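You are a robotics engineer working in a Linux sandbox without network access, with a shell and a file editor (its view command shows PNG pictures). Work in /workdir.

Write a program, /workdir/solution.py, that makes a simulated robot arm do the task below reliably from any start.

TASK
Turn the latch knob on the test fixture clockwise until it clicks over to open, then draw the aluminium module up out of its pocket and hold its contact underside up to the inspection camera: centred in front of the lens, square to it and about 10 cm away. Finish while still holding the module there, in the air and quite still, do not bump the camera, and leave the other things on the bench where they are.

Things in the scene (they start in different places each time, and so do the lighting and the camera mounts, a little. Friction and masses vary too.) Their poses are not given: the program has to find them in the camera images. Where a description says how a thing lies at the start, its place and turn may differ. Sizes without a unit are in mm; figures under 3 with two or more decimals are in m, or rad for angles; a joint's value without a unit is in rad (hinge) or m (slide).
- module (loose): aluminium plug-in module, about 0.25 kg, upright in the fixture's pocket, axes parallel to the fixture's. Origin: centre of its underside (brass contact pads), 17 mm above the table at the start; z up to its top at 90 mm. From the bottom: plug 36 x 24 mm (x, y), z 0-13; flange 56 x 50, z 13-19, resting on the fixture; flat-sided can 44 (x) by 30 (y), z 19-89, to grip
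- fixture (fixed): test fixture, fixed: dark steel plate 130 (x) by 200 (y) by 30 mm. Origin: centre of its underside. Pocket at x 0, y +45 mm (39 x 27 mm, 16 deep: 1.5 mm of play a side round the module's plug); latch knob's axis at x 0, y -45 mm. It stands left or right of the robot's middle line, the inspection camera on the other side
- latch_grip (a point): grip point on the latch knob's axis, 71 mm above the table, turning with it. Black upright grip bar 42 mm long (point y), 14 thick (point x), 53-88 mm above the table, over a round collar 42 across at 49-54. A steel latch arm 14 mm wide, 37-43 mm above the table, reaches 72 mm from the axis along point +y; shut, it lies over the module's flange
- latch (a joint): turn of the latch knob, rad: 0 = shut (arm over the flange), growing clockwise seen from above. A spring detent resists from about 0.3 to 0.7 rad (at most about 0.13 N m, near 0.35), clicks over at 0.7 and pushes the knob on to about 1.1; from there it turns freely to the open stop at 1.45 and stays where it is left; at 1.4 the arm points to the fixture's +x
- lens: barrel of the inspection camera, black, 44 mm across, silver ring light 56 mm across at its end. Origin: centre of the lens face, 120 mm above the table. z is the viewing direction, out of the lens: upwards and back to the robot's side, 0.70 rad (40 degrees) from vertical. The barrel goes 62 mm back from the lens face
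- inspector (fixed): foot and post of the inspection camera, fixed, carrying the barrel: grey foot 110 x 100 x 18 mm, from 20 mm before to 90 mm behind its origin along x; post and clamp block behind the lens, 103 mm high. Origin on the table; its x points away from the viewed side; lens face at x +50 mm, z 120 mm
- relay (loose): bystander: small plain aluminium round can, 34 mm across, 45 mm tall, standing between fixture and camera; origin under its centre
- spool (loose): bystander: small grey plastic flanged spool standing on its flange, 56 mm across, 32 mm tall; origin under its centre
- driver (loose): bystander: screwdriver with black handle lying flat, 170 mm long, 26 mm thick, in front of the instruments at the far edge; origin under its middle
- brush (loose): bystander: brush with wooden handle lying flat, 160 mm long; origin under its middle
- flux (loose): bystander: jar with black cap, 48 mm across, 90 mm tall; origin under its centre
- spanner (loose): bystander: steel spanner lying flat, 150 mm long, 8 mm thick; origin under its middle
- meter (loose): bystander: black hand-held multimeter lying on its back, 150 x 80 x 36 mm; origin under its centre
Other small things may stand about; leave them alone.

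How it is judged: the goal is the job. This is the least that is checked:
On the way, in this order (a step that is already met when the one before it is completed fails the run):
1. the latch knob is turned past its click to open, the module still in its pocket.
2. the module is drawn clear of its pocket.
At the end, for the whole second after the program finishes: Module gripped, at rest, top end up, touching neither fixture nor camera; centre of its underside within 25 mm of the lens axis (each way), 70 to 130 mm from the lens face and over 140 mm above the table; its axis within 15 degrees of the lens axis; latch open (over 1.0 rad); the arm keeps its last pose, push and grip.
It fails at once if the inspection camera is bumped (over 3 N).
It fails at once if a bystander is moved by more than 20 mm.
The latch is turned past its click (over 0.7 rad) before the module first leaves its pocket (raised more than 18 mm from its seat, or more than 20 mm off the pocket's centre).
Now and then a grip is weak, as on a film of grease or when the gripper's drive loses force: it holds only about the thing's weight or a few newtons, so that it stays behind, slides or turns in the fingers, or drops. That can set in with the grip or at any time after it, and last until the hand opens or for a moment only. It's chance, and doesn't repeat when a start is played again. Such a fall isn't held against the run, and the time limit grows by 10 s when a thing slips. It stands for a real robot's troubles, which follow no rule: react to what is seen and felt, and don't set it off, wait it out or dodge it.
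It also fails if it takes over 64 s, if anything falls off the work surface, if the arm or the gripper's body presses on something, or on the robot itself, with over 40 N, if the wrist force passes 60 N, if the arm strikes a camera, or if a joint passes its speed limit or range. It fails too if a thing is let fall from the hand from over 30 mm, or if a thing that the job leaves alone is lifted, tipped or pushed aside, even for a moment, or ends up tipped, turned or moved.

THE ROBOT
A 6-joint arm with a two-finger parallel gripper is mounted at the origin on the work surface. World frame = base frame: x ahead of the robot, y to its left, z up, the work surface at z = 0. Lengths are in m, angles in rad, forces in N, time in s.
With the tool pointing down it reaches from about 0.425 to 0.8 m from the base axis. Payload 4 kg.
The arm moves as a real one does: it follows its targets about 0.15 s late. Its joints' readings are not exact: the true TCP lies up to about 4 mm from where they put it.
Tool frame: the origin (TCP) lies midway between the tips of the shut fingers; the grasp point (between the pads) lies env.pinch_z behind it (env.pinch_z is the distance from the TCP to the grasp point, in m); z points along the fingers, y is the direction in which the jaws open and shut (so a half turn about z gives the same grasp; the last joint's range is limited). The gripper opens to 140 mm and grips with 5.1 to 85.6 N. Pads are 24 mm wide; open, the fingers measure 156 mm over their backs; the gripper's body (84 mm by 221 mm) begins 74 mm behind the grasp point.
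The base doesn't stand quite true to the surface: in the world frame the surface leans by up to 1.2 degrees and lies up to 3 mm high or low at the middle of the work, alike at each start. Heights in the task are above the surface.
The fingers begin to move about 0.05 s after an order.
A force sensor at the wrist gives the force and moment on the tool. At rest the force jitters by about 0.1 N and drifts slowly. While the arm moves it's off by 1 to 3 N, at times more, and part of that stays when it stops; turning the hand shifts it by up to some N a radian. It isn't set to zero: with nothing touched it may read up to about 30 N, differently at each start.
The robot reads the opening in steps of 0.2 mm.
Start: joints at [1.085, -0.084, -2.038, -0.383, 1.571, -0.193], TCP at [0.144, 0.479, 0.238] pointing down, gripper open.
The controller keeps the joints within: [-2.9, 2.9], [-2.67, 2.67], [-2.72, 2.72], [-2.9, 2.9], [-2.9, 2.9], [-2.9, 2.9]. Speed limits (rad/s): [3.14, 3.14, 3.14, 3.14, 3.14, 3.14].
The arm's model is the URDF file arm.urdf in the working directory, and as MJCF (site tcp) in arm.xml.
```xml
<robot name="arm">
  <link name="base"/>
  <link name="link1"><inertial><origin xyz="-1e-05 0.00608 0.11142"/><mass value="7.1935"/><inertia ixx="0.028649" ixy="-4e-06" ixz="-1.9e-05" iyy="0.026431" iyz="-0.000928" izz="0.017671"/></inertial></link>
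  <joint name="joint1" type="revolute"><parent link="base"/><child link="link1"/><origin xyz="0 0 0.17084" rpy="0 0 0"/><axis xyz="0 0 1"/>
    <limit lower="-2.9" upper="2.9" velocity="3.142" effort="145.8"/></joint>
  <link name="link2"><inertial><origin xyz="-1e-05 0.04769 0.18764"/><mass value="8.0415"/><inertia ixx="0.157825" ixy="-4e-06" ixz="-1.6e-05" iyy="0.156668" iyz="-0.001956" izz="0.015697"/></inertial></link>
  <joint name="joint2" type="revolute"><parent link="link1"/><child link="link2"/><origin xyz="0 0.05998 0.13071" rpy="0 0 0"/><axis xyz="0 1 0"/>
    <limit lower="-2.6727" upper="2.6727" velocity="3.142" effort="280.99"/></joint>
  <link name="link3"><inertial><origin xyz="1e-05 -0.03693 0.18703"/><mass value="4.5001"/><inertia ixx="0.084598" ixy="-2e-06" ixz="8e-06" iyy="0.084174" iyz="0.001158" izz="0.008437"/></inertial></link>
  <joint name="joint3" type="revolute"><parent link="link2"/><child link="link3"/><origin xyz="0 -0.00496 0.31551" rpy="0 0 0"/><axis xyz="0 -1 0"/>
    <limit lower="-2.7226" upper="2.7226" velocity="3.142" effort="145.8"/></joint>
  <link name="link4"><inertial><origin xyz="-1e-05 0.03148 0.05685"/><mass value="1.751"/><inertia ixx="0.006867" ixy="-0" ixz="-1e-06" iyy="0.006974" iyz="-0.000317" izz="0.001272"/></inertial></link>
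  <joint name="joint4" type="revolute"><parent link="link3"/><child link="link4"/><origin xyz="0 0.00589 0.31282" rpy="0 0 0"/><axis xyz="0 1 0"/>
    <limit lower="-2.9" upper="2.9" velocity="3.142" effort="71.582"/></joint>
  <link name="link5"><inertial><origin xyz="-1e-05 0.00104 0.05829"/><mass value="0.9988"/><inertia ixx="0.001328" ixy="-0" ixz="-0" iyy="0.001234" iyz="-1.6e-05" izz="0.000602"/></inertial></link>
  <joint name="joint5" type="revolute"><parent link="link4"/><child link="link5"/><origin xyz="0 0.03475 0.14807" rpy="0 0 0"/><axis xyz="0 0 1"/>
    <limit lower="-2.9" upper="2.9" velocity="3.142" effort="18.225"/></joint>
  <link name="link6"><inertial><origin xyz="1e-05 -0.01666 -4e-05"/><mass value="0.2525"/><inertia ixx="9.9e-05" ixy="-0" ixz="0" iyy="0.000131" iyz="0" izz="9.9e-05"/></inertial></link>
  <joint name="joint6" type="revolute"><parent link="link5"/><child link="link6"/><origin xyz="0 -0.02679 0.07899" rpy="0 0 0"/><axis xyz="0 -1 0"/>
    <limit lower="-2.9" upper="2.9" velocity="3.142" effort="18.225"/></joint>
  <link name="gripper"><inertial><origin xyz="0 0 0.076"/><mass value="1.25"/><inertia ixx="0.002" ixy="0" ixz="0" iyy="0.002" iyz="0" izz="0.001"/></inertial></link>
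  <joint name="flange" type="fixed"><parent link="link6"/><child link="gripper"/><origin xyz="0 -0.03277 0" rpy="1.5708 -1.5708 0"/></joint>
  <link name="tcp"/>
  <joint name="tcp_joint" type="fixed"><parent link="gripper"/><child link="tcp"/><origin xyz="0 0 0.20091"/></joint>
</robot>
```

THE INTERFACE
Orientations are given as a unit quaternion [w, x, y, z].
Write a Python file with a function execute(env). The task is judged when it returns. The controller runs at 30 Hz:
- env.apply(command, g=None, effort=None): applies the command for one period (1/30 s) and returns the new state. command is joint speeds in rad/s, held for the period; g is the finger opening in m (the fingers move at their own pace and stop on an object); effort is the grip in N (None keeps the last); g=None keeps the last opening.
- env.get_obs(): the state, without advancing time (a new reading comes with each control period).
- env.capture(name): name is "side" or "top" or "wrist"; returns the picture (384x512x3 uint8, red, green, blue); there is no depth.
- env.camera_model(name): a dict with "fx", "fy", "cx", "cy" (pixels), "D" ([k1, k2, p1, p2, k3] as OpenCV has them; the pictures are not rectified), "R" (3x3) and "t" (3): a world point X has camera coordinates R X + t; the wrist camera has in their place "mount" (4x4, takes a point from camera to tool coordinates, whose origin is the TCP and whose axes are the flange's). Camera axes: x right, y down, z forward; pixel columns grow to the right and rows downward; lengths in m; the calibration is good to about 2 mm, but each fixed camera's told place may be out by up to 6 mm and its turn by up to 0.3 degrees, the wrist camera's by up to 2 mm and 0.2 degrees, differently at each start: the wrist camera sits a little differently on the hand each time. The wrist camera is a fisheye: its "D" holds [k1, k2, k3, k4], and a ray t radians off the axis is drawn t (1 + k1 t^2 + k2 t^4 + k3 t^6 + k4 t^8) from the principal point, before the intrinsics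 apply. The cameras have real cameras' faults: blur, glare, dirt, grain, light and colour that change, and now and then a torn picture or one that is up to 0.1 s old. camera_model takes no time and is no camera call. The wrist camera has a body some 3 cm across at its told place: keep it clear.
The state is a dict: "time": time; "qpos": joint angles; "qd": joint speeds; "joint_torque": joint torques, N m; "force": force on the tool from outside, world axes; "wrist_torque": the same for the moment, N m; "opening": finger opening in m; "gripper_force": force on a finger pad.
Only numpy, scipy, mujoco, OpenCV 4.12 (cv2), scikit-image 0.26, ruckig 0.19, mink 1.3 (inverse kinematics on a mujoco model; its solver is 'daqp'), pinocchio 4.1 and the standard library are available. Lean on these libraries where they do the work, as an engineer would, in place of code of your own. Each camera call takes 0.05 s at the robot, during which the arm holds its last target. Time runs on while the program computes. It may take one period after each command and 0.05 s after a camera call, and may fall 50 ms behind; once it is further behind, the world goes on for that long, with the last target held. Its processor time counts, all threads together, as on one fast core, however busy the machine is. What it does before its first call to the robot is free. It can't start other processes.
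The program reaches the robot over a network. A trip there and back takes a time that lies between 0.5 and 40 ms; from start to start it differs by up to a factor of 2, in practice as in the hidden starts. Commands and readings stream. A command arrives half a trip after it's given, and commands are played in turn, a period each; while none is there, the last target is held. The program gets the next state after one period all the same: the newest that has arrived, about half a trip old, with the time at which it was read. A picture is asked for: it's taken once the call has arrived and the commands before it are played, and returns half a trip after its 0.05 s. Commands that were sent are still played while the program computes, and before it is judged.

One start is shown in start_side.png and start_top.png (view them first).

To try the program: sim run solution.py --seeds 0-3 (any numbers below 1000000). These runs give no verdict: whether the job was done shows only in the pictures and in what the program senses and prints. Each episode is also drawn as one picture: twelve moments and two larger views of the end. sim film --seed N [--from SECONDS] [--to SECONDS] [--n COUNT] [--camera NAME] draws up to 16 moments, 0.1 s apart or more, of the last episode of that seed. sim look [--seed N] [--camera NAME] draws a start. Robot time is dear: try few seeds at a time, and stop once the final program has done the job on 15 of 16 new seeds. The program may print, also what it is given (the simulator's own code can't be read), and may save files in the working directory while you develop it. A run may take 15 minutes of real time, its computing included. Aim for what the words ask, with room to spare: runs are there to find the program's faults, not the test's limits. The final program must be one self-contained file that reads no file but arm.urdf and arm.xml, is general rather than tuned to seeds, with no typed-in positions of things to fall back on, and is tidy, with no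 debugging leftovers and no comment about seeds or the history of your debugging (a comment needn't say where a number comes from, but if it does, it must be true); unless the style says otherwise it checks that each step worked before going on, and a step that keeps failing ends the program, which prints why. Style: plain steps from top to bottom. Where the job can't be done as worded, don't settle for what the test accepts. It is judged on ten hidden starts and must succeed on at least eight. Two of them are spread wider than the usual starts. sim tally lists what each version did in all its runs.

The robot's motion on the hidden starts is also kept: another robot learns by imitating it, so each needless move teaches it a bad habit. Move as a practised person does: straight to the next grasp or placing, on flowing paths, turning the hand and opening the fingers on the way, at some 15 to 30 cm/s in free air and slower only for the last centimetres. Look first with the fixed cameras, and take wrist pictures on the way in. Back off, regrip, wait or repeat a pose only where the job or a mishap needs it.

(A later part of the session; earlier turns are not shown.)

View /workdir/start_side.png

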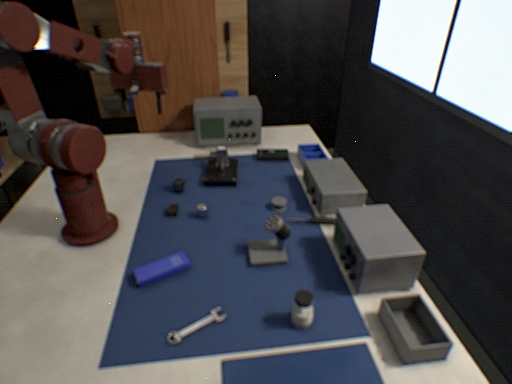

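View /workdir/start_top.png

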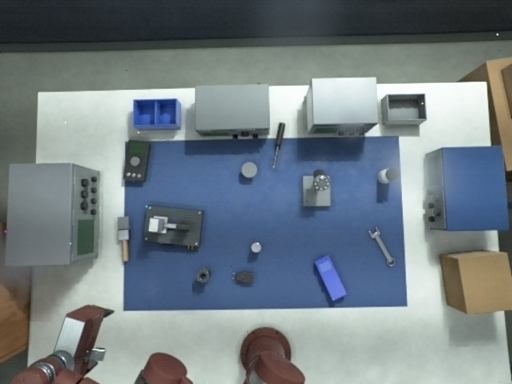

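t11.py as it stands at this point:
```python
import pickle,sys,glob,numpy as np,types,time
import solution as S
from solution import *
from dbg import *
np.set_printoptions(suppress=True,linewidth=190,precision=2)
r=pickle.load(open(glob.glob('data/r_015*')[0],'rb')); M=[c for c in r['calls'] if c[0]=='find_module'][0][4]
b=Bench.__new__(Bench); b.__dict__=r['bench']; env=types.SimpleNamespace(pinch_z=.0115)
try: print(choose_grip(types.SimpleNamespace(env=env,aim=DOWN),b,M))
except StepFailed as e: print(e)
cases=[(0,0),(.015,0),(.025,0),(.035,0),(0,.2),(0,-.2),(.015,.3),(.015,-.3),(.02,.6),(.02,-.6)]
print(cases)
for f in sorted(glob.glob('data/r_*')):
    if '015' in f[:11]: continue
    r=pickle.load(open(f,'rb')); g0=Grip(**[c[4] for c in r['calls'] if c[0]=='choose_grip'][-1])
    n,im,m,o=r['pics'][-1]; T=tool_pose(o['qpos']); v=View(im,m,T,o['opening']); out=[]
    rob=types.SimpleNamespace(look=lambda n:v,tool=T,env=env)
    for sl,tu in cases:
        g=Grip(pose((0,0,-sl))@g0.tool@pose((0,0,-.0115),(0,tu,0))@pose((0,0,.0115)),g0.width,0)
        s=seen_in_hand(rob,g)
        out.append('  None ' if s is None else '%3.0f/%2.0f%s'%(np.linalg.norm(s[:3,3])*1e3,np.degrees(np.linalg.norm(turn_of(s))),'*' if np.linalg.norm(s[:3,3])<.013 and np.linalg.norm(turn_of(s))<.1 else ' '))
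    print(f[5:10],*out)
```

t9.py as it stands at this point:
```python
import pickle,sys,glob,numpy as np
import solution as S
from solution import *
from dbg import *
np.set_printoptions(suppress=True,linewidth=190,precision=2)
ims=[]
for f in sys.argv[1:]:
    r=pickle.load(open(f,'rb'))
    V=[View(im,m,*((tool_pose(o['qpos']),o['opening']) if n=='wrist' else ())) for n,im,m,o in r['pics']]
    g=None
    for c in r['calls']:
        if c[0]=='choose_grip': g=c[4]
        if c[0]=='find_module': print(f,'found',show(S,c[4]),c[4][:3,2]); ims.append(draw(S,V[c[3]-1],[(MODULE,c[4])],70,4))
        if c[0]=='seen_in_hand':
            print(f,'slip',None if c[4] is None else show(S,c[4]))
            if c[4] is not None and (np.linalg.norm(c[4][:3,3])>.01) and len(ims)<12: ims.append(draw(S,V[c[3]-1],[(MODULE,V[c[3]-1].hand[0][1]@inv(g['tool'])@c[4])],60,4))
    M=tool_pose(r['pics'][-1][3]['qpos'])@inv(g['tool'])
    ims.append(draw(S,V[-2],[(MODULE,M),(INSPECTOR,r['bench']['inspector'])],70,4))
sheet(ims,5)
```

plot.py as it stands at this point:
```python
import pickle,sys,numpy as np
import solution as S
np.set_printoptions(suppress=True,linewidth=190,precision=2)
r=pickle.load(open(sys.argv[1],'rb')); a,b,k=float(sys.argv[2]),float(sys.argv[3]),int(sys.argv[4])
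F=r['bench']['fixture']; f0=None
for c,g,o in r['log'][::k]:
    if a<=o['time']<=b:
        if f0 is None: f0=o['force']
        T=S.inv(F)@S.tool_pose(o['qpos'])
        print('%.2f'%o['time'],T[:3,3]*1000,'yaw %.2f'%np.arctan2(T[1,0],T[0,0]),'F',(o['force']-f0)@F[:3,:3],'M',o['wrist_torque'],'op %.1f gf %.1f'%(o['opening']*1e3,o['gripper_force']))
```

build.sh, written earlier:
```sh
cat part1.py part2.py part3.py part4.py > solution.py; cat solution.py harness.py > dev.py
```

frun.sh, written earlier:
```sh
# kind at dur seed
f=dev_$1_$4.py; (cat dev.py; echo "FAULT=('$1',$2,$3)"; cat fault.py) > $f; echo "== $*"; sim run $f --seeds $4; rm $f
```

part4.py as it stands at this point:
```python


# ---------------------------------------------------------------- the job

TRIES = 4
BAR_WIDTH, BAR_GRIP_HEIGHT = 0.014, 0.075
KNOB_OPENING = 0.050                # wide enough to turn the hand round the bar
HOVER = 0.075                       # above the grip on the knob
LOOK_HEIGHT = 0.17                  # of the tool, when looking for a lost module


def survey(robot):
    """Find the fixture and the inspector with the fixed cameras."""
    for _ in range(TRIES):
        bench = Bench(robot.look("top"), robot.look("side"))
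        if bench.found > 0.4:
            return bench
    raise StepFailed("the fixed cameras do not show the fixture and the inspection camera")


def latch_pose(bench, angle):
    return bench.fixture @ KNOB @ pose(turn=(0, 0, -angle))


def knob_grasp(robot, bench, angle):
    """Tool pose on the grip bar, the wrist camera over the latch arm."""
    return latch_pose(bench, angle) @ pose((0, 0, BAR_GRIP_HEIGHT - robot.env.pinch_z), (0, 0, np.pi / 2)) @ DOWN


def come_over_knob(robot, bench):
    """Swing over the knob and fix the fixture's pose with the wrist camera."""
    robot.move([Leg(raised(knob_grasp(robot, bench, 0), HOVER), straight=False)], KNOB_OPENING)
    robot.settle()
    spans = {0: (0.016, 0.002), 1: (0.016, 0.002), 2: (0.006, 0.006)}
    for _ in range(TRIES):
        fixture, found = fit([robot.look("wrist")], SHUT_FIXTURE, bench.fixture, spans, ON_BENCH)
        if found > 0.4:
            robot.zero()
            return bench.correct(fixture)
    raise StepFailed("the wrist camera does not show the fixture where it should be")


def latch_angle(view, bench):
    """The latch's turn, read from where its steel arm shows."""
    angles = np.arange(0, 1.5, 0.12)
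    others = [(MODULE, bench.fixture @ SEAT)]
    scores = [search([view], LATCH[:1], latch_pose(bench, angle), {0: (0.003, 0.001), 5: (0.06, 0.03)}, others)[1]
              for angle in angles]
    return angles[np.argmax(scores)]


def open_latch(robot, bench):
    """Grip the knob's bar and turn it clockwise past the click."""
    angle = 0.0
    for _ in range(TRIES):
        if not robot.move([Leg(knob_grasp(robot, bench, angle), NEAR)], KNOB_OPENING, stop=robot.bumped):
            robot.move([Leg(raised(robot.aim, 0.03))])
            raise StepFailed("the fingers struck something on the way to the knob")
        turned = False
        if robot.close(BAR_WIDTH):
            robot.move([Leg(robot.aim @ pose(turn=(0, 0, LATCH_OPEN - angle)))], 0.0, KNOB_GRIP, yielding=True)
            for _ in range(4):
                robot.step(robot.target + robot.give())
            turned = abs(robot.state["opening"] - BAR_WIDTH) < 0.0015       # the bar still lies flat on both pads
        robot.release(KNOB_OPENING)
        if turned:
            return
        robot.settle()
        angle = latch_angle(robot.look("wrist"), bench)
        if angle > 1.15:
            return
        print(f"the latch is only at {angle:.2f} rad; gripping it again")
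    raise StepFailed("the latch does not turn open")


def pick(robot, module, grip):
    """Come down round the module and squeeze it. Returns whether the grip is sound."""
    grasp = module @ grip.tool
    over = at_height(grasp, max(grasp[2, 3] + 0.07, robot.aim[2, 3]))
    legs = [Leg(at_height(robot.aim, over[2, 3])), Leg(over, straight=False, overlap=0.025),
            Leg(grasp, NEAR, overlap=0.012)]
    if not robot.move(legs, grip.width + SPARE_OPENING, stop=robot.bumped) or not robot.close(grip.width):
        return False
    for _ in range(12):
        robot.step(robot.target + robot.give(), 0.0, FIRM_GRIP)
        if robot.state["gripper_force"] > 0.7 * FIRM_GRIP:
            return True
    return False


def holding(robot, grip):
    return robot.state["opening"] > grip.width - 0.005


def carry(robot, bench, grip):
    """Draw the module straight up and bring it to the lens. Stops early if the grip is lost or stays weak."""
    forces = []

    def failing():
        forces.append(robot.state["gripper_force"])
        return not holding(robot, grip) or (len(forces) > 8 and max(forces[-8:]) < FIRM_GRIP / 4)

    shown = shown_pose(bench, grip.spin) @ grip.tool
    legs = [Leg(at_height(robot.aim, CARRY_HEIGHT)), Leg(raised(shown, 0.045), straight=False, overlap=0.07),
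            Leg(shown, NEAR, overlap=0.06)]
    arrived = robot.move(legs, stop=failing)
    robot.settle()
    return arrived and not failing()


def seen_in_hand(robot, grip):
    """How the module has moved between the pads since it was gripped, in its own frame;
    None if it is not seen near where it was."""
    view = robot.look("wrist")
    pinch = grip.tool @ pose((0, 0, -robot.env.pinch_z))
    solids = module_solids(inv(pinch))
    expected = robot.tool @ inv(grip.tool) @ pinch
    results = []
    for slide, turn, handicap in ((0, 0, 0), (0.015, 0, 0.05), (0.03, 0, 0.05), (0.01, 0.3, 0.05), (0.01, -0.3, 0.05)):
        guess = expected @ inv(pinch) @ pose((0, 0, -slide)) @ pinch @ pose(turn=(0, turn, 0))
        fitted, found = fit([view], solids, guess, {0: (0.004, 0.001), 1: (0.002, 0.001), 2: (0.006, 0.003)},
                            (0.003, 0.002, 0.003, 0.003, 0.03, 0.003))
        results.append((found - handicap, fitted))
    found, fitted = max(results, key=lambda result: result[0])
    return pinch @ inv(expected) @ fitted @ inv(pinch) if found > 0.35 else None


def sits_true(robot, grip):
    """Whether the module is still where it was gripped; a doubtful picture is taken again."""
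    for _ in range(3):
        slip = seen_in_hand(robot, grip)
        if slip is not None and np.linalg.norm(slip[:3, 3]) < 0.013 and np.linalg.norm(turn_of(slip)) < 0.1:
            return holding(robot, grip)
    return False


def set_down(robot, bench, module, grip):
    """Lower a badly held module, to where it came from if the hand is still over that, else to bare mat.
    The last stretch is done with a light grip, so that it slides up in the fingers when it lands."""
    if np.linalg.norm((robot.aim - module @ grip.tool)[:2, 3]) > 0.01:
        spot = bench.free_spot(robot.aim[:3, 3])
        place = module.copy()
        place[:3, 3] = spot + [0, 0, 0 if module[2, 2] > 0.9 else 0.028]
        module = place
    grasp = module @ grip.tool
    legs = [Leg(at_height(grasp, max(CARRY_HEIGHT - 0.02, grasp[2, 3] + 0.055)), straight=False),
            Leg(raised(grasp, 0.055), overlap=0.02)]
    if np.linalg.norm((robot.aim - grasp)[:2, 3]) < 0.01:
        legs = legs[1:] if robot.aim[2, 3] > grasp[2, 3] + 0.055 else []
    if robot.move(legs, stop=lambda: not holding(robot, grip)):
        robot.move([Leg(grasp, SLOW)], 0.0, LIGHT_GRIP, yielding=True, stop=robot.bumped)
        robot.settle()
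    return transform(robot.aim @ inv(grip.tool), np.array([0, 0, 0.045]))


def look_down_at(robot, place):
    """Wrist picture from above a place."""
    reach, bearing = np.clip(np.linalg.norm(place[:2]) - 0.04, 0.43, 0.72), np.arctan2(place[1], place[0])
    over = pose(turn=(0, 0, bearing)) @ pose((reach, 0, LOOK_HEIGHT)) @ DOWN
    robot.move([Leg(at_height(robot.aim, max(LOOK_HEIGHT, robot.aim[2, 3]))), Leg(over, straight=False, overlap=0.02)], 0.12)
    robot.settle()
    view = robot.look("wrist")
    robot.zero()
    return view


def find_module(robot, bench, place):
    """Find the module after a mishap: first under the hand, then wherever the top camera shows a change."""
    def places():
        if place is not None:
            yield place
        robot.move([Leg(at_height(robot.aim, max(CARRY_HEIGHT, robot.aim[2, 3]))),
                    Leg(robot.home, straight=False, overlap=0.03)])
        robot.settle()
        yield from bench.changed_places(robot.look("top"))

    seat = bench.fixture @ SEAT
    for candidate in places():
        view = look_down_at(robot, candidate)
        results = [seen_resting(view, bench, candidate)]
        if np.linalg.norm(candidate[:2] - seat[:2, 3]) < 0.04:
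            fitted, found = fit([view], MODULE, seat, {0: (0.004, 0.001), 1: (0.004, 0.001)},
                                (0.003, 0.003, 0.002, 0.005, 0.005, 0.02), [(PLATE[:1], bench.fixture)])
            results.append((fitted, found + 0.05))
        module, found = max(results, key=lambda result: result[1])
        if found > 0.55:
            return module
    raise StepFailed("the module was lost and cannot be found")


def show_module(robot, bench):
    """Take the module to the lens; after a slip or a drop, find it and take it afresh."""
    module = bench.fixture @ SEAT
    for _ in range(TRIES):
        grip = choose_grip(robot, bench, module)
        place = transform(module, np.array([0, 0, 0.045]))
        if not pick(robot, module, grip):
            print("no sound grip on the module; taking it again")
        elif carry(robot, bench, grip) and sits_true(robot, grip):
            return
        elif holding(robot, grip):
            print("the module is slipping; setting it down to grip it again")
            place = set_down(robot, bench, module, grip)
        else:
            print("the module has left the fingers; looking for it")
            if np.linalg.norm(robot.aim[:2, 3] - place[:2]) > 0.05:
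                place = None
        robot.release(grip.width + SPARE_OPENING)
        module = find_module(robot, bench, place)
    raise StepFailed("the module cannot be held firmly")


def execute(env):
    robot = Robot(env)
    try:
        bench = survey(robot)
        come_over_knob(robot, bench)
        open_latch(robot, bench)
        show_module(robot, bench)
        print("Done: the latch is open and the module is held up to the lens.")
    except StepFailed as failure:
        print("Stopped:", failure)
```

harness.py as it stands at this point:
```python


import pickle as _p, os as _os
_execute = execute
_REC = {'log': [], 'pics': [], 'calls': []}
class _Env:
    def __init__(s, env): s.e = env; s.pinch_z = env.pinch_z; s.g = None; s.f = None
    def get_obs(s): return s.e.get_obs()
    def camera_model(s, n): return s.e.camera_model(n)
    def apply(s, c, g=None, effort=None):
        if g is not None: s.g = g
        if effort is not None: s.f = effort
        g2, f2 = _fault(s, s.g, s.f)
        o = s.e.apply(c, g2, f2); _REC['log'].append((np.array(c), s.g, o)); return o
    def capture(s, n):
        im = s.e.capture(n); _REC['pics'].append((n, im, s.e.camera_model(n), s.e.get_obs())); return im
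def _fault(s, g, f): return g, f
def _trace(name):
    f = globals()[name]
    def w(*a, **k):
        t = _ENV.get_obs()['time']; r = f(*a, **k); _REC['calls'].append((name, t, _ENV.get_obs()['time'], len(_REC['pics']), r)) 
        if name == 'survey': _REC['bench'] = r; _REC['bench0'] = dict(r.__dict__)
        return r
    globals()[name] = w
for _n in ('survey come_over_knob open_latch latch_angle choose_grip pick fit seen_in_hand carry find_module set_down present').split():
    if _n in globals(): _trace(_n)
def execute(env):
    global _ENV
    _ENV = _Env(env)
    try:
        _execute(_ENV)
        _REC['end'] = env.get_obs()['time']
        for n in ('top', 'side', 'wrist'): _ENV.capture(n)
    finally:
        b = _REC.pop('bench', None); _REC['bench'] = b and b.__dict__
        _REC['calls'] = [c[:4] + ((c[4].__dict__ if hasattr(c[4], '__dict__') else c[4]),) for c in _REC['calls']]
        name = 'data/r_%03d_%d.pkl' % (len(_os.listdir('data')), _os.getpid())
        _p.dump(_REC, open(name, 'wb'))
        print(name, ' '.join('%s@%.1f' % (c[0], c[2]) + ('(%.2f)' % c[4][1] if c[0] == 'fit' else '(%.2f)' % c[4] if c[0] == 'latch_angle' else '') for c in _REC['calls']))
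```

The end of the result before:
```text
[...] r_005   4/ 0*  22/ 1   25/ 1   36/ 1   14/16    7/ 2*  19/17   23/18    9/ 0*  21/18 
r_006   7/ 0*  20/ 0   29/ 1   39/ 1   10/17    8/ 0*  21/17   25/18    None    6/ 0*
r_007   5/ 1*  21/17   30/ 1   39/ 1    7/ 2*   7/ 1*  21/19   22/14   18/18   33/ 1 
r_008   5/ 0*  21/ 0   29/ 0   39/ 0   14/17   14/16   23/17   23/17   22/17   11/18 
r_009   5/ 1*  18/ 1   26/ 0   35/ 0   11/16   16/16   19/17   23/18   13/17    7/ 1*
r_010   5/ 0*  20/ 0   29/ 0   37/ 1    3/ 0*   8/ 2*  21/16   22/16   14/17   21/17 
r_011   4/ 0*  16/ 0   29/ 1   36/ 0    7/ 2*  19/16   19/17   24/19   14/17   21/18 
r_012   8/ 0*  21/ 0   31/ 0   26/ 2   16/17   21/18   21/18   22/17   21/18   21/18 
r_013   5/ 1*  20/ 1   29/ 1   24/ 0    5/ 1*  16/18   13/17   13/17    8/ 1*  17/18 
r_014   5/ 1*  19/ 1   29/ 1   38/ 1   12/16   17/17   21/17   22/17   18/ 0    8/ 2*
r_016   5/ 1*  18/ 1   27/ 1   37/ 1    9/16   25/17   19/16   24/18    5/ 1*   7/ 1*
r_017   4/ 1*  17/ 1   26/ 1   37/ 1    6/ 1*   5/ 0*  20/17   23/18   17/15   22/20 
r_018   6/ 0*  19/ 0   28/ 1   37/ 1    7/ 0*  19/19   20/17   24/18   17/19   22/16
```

```bash
cd /workdir; python - <<'E'
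s=open('part4.py').read()
a=s.index('def seen_in_hand');b=s.index('def sits_true')
s=s[:a]+'''def seen_in_hand(robot, grip):
    """How the module has slid and turned between the pads since it was gripped, in its own frame;
    None if it is not seen there."""
    view = robot.look("wrist")
    pinch = grip.tool @ pose((0, 0, -robot.env.pinch_z))
    solids = module_solids(inv(pinch))
    expected = robot.tool @ inv(grip.tool) @ pinch
    spans = {0: (0.005, 0.001), 1: (0.002, 0.001), 2: (0.004, 0.002)}
    guesses = []
    for slide, turn in product((0.002, 0.012, 0.022, 0.032, 0.042), np.arange(-7, 8) * 0.1):
        guess = expected @ pose(turn=(0, turn, 0)) @ inv(pinch) @ pose((0, 0, -slide)) @ pinch
        guess, score = search([view], solids, guess, spans)
        guesses.append((score + (0.03 if turn == 0 and slide < 0.01 else 0), guess))
    _, guess = max(guesses, key=lambda scored: scored[0])
    fitted, found = refine([view], solids, guess, (0.003, 0.002, 0.003, 0.003, 0.03, 0.003))
    return pinch @ inv(expected) @ fitted @ inv(pinch) if found > 0.35 else None


'''+s[b:]
open('part4.py','w').write(s)
E
sh build.sh; time python t11.py
```

```text
Grip(tool=array([[-0.  ,  1.  ,  0.  ,  0.  ],
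       [-0.19,  0.  , -0.98, -0.  ],
       [-0.98, -0.  ,  0.19,  0.04],
       [ 0.  ,  0.  ,  0.  ,  1.  ]]), width=0.044, spin=-1.0707963267948966)
[(0, 0), (0.015, 0), (0.025, 0), (0.035, 0), (0, 0.2), (0, -0.2), (0.015, 0.3), (0.015, -0.3), (0.02, 0.6), (0.02, -0.6)]
r_004   6/ 0*  22/ 0   32/ 0   42/ 0   11/12   14/11   25/18   30/23   36/35   37/34 
r_005   4/ 1*  16/ 0   26/ 0   36/ 0   14/17   10/ 7   18/17   21/18   29/34   34/35 
r_006   7/ 0*  18/ 1   28/ 1   38/ 1    7/11   17/12   20/17   24/18   32/34   38/35 
r_007   5/ 1*  19/ 5   29/ 5   39/ 5   13/17   11/ 6   22/18   23/12   36/39   34/29 
r_008   5/ 0*  18/ 0   28/ 0   38/ 0   11/11   13/11   21/17   23/17   34/34   35/34 
r_009   6/ 1*  15/ 0   25/ 0   35/ 0    8/11   15/12   19/17   14/17   32/34   35/35 
r_010   4/ 0*  18/ 0   28/ 0   38/ 0   12/11   11/12   23/17   28/18   35/34   35/35 
r_011   4/ 0*   7/ 0*  24/ 0   34/ 0    7/ 6*  17/12   18/17   22/17   28/34   41/40 
r_012   7/ 1*  17/ 1   27/ 1   38/ 1    8/11   17/12   23/17   30/18   33/34   38/35 
r_013   5/ 1*   5/ 0*  15/ 0   25/ 0   10/10   13/12   13/17   25/18   34/34   36/35 
r_014   5/ 1*  20/ 1   30/ 1   40/ 1   10/11   14/12   20/17   23/18   34/34   36/35 
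r_016   6/ 0*  17/ 1   27/ 1   37/ 1    6/11   16/12   21/17   23/18   31/34   37/35 
r_017   2/ 0*  16/ 0   26/ 0   36/ 0    8/11   14/12   20/17   22/17   31/34   35/35 
r_018   6/ 0*  17/ 0   27/ 0   37/ 0    7/11   15/12   20/17   23/18   32/34   37/35 

real	0m39.813s
user	0m40.238s
sys	0m0.156s
```

```bash
cd /workdir; sed -i 's/< 0.013 and np.linalg.norm(turn_of(slip)) < 0.1:/< 0.015 and np.linalg.norm(turn_of(slip)) < 0.14:/' part4.py
python - <<'E'
s=open('harness.py').read()
s=s.replace("for c in _REC['calls']))","for c in _REC['calls'] if c[0] != 'fit' or c[2] < 5))")
open('harness.py','w').write(s)
E
sh build.sh; sh frun.sh drop 1.6 8 17; sh frun.sh drop 0.7 8 25; sh frun.sh drop 2.4 8 22; python t9.py $(ls data/r_* | tail -3)
```

View /workdir/m.png

```text
== drop 1.6 8 17
seed 17: ran (24.32 s, 0.95 s of it while the program computed)
  peaks (forces smoothed over 0.04 s; joint_speed as a share of its limit): {'wrist_N': 18.61, 'joint_speed': 0.54}
  printed:
    the module has left the fingers; looking for it
    Done: the latch is open and the module is held up to the lens.
    data/r_019_21875.pkl fit@0.2(0.69) fit@0.3(0.75) survey@0.3 fit@3.0(0.72) come_over_knob@3.0 open_latch@6.0 choose_grip@6.0 pick@8.1 carry@10.3 find_module@17.9 choose_grip@17.9 pick@20.4 carry@22.7 seen_in_hand@22.9
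seed 17 drawn, picture: /workdir/pics/film_20_17.png
1 run
== drop 0.7 8 25
seed 25: ran (19.03 s, 0.93 s of it while the program computed)
  peaks (forces smoothed over 0.04 s; joint_speed as a share of its limit): {'wrist_N': 16.68, 'joint_speed': 0.54}
  printed:
    the module has left the fingers; looking for it
    Stopped: the arm cannot reach [ 0.426 -0.164  0.284]
    data/r_020_22756.pkl fit@0.2(0.67) fit@0.3(0.68) survey@0.3 fit@2.8(0.73) come_over_knob@2.8 open_latch@5.5 choose_grip@5.5 pick@7.8 carry@9.2 find_module@14.4 choose_grip@14.4 pick@17.5
seed 25 drawn, picture: /workdir/pics/film_21_25.png
1 run
== drop 2.4 8 22
seed 22: ran (23.95 s, 1.83 s of it while the program computed)
  peaks (forces smoothed over 0.04 s; joint_speed as a share of its limit): {'wrist_N': 21.2, 'joint_speed': 0.54}
  printed:
    the module has left the fingers; looking for it
    the module has left the fingers; looking for it
    Done: the latch is open and the module is held up to the lens.
    data/r_021_23724.pkl fit@0.4(0.63) fit@0.4(0.68) survey@0.4 fit@4.3(0.74) come_over_knob@4.3 open_latch@7.4 choose_grip@7.4 pick@9.4 carry@10.3 find_module@12.3 choose_grip@12.3 pick@14.3 carry@15.1 find_module@17.2 choose_grip@17.2 pick@19.2 carry@22.3 seen_in_hand@22.5
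seed 22 drawn, picture: /workdir/pics/film_22_22.png
1 run
data/r_019_21875.pkl found [ 623.7 -156.5   30.4   92.2  -36.6  -34.8] [-0.7  -0.7  -0.12]
data/r_019_21875.pkl slip [-0.1 -2.5 -1.7 -0.3 -0.   0. ]
data/r_020_22756.pkl found [ 527.2  291.2   33.1 -122.2   22.8  116.6] [-0.95  0.3  -0.06]
data/r_021_23724.pkl found [ 529.1 -186.5   16.6    0.3   -0.8    5.7] [-0.01 -0.01  1.  ]
data/r_021_23724.pkl found [ 529.2 -186.1   16.7    0.4   -0.8    4.9] [-0.01 -0.01  1.  ]
data/r_021_23724.pkl slip [-2.4 -0.4 -3.  -0.  -0.5  0. ]
```

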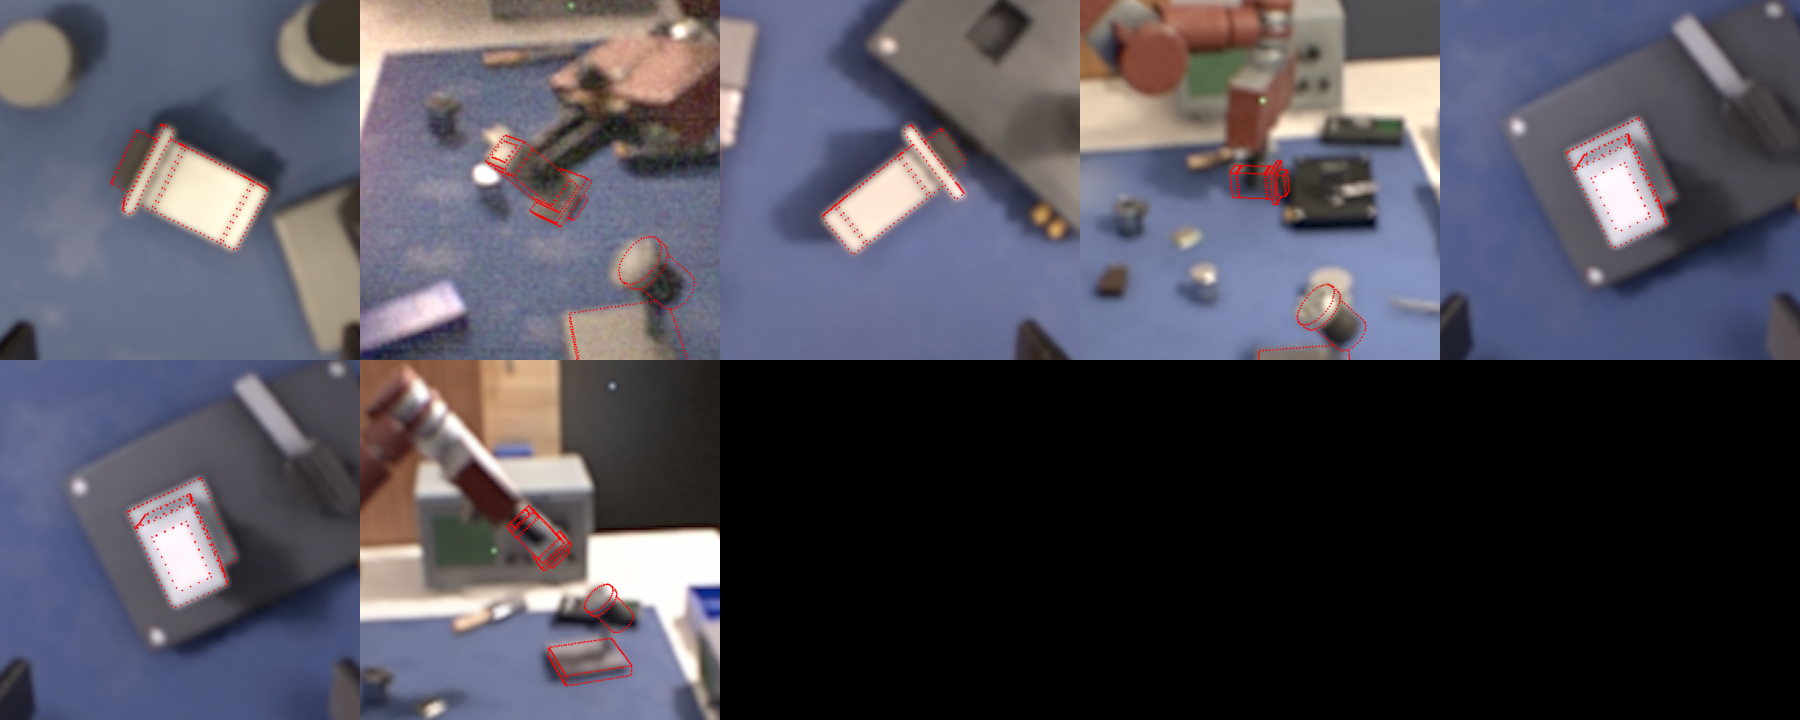

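```bash
cd /workdir; python plot.py data/r_021* 9.0 10.6 2; echo; python plot.py data/r_021* 13.9 15.3 2; echo; python plot.py data/r_021* 18.9 19.8 2; sim tally | tail -8
```

```text
9.04 [-0.24 43.02 61.67] yaw -0.00 F [0. 0. 0.] M [-0.64  0.4  -0.08] op 57.9 gf 0.0
9.11 [ 0.05 42.94 59.97] yaw -0.00 F [ 0.27 -0.17  1.17] M [-0.64  0.4  -0.07] op 57.7 gf 0.0
9.18 [ 0.58 42.84 59.77] yaw -0.00 F [0.51 0.6  1.45] M [-0.66  0.39 -0.07] op 51.4 gf 0.0
9.24 [ 0.84 42.88 59.76] yaw -0.00 F [0.46 0.41 1.65] M [-0.65  0.4  -0.07] op 42.3 gf 0.0
9.31 [ 0.82 43.05 59.56] yaw -0.00 F [0.74 0.18 1.6 ] M [-0.64  0.4  -0.08] op 35.6 gf 0.0
9.38 [ 0.83 43.45 59.31] yaw -0.00 F [-1.44  0.51  4.87] M [-0.21  0.75 -0.09] op 30.4 gf 1.7
9.44 [ 0.99 43.74 59.27] yaw -0.00 F [0.66 1.26 3.45] M [-0.39  0.49 -0.1 ] op 29.7 gf 60.0
9.51 [ 1.   43.71 59.28] yaw -0.00 F [-0.49  2.17  5.  ] M [-0.24  0.7  -0.11] op 29.7 gf 60.0
9.57 [ 1.   43.71 59.28] yaw -0.00 F [-0.24  2.2   5.3 ] M [-0.15  0.69 -0.1 ] op 29.7 gf 60.0
9.64 [ 0.35 43.83 59.26] yaw -0.00 F [ 1.91 -0.41  0.65] M [-0.68  0.24 -0.08] op 29.9 gf 9.3
9.71 [-1.8  44.42 60.94] yaw -0.00 F [ 0.28 -0.65 -1.  ] M [-0.79  0.38 -0.08] op 29.9 gf 6.3
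9.78 [-2.33 45.41 68.75] yaw -0.00 F [ 0.58  0.18 -1.19] M [-0.67  0.39 -0.08] op 29.9 gf 6.2
9.84 [-1.94 45.19 82.53] yaw -0.00 F [ 0.12 -0.77  0.94] M [-0.62  0.4  -0.08] op 29.9 gf 6.2
9.91 [ -0.89  44.77 100.46] yaw -0.00 F [-0.27  0.9   0.53] M [-0.61  0.4  -0.08] op 29.9 gf 6.2
9.97 [  1.21  43.63 119.99] yaw -0.00 F [ 1.86 -0.02  3.6 ] M [-0.64  0.42 -0.07] op 13.5 gf 0.0
10.04 [  3.38  42.09 133.06] yaw -0.00 F [ 0.99 -0.56  6.74] M [-0.68  0.33 -0.08] op 3.3 gf 0.0
10.11 [  2.03  43.   135.33] yaw -0.00 F [1.28 0.03 2.83] M [-0.66  0.41 -0.09] op 0.9 gf 0.0
10.18 [  0.23  44.32 133.93] yaw -0.00 F [0.64 0.7  1.22] M [-0.61  0.42 -0.06] op 0.4 gf 0.0
10.24 [ -0.23  44.56 133.52] yaw -0.00 F [0.22 0.37 1.09] M [-0.66  0.41 -0.08] op 0.4 gf 0.0
10.31 [  0.11  44.54 133.94] yaw -0.00 F [ 0.61 -0.14  1.97] M [-0.65  0.38 -0.09] op 0.4 gf 0.0
10.38 [  0.36  44.32 134.43] yaw -0.00 F [ 0.17 -0.32  1.23] M [-0.66  0.39 -0.08] op 4.1 gf 0.0
10.44 [  0.57  44.24 134.83] yaw -0.00 F [0.42 0.04 1.61] M [-0.67  0.4  -0.09] op 15.8 gf 0.0
10.51 [  0.71  44.21 135.12] yaw -0.00 F [ 0.54 -0.03  1.31] M [-0.66  0.39 -0.07] op 29.9 gf 0.0
10.57 [  0.59  44.25 135.5 ] yaw -0.00 F [ 0.16 -0.15  1.22] M [-0.67  0.38 -0.08] op 44.7 gf 0.0

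13.92 [-3.32 44.37 57.36] yaw -0.02 F [0. 0. 0.] M [-0.66  0.41 -0.08] op 57.9 gf 0.0
13.98 [-2.69 44.22 56.98] yaw -0.02 F [ 0.22 -0.14  0.75] M [-0.65  0.4  -0.07] op 55.1 gf 0.0
14.05 [-2.22 44.09 57.22] yaw -0.02 F [-0.4  -0.02  0.86] M [-0.67  0.4  -0.06] op 46.9 gf 0.0
14.12 [-2.12 44.18 57.25] yaw -0.02 F [-0.27  0.31  0.89] M [-0.66  0.41 -0.07] op 38.6 gf 0.0
14.18 [-2.22 44.36 57.07] yaw -0.02 F [-0.5   0.17  0.92] M [-0.66  0.42 -0.06] op 33.0 gf 0.0
14.25 [-2.23 44.48 56.97] yaw -0.02 F [-0.67  0.28  1.1 ] M [-0.67  0.45 -0.08] op 30.2 gf 7.0
14.32 [-2.23 44.46 56.97] yaw -0.02 F [-0.63  0.25  2.42] M [-0.61  0.54 -0.08] op 29.7 gf 59.9
14.38 [-2.23 44.45 56.96] yaw -0.02 F [-1.04  0.43  2.67] M [-0.61  0.57 -0.09] op 29.7 gf 59.9
14.45 [-2.25 44.46 57.  ] yaw -0.02 F [ 1.01 -0.59  1.33] M [-0.85  0.11 -0.06] op 29.9 gf 14.2
14.52 [-3.56 45.18 57.53] yaw -0.02 F [ 0.09 -0.3  -1.16] M [-0.79  0.32 -0.06] op 29.9 gf 6.6
14.58 [-5.02 46.37 61.93] yaw -0.02 F [-0.02  0.67 -1.9 ] M [-0.77  0.4  -0.07] op 29.9 gf 6.4
14.65 [-5.18 46.32 72.86] yaw -0.02 F [ 0.29 -0.8  -2.8 ] M [-0.87  0.42 -0.07] op 29.9 gf 6.3
14.72 [-4.15 46.13 89.08] yaw -0.02 F [-1.02  0.59 -1.6 ] M [-0.77  0.41 -0.08] op 29.9 gf 6.3
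14.78 [ -1.93  45.26 107.71] yaw -0.01 F [-1.21  0.61  2.37] M [-0.58  0.47 -0.08] op 29.5 gf 5.5
14.85 [  0.51  43.7  120.62] yaw -0.01 F [ 0.46 -0.2   4.58] M [-0.7   0.34 -0.07] op 8.0 gf 0.0
14.92 [ -0.67  44.38 123.09] yaw -0.01 F [-0.84 -0.2   1.17] M [-0.68  0.41 -0.09] op 2.0 gf 0.0
14.98 [ -2.41  45.77 121.72] yaw -0.01 F [-0.21  1.01  0.08] M [-0.63  0.46 -0.09] op 0.4 gf 0.0
15.05 [ -2.87  45.9  121.39] yaw -0.02 F [-0.52  0.41  0.68] M [-0.67  0.41 -0.08] op 0.4 gf 0.0
15.12 [ -2.62  45.88 121.73] yaw -0.01 F [-0.53  0.03  0.69] M [-0.65  0.39 -0.09] op 0.4 gf 0.0
15.18 [ -2.44  45.65 122.15] yaw -0.02 F [ 0.58 -0.09  0.84] M [-0.66  0.39 -0.1 ] op 4.1 gf 0.0
15.25 [ -2.22  45.52 122.56] yaw -0.01 F [0.04 0.06 0.86] M [-0.65  0.4  -0.09] op 15.8 gf 0.0

18.93 [-1.96 44.45 57.39] yaw -0.03 F [0. 0. 0.] M [-0.65  0.4  -0.1 ] op 46.9 gf 0.0
18.99 [-1.89 44.58 57.36] yaw -0.03 F [0.13 0.18 0.36] M [-0.65  0.4  -0.08] op 38.6 gf 0.0
19.06 [-2.01 44.73 57.18] yaw -0.03 F [-0.1   0.19  0.15] M [-0.64  0.43 -0.09] op 33.0 gf 0.0
19.12 [-2.02 44.86 57.07] yaw -0.03 F [-0.4   0.15  0.36] M [-0.67  0.46 -0.08] op 30.2 gf 7.0
19.19 [-2.02 44.81 57.08] yaw -0.03 F [-0.64  0.74  1.95] M [-0.61  0.56 -0.11] op 29.7 gf 59.9
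19.26 [-2.  44.8 57.1] yaw -0.03 F [-0.67  0.77  1.86] M [-0.64  0.56 -0.08] op 29.7 gf 59.9
19.32 [-2.06 44.83 57.08] yaw -0.03 F [ 0.82 -0.3   0.64] M [-0.83  0.18 -0.08] op 29.7 gf 59.9
19.39 [-2.26 46.22 57.98] yaw -0.03 F [ 6.37 -1.04 -5.31] M [-0.73 -1.34 -0.01] op 29.7 gf 59.9
19.46 [-2.38 46.42 63.78] yaw -0.03 F [ 8.29 -2.45 -6.19] M [-1.24 -2.11  0.01] op 29.7 gf 59.9
19.52 [-3.42 46.37 74.29] yaw -0.03 F [-1.44 -0.4  -1.87] M [-0.87  0.5  -0.1 ] op 29.7 gf 59.9
19.59 [-4.78 47.15 87.91] yaw -0.03 F [-1.49  1.35 -3.52] M [-0.66  0.47 -0.09] op 29.7 gf 59.9
19.66 [ -3.57  46.86 106.91] yaw -0.03 F [ 0.32  0.17 -1.5 ] M [-0.61  0.36 -0.08] op 29.7 gf 59.9
19.73 [ -2.46  46.06 127.32] yaw -0.03 F [ 0.21  0.49 -1.01] M [-0.68  0.37 -0.09] op 29.7 gf 59.9
19.79 [ -2.04  46.02 147.19] yaw -0.03 F [-0.15  0.79 -2.55] M [-0.67  0.42 -0.09] op 29.7 gf 59.9
version 6, dev_drop_17.py: 1 runs, on seeds 17; peak wrist force 20 N, highest fall 170 mm, largest shift of a thing to be left alone 0 mm
version 7, dev_slide_18.py: 1 runs, on seeds 18; peak wrist force 24 N, highest fall 0 mm, largest shift of a thing to be left alone 0 mm
version 8, dev_weak_20.py: 1 runs, on seeds 20; peak wrist force 19 N, highest fall 0 mm, largest shift of a thing to be left alone 0 mm
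version 9, dev_knob_21.py: 1 runs, on seeds 21; peak wrist force 20 N, highest fall 0 mm, largest shift of a thing to be left alone 0 mm
version 10, dev_drop_17.py: 1 runs, on seeds 17; peak wrist force 19 N, highest fall 171 mm, largest shift of a thing to be left alone 0 mm
version 11, dev_drop_25.py: 1 runs, on seeds 25; peak wrist force 17 N, highest fall 73 mm, largest shift of a thing to be left alone 0 mm
version 12, dev_drop_22.py: 1 runs, on seeds 22; peak wrist force 21 N, highest fall 0 mm, largest shift of a thing to be left alone 0 mm
The program as it stands hasn't run.
```

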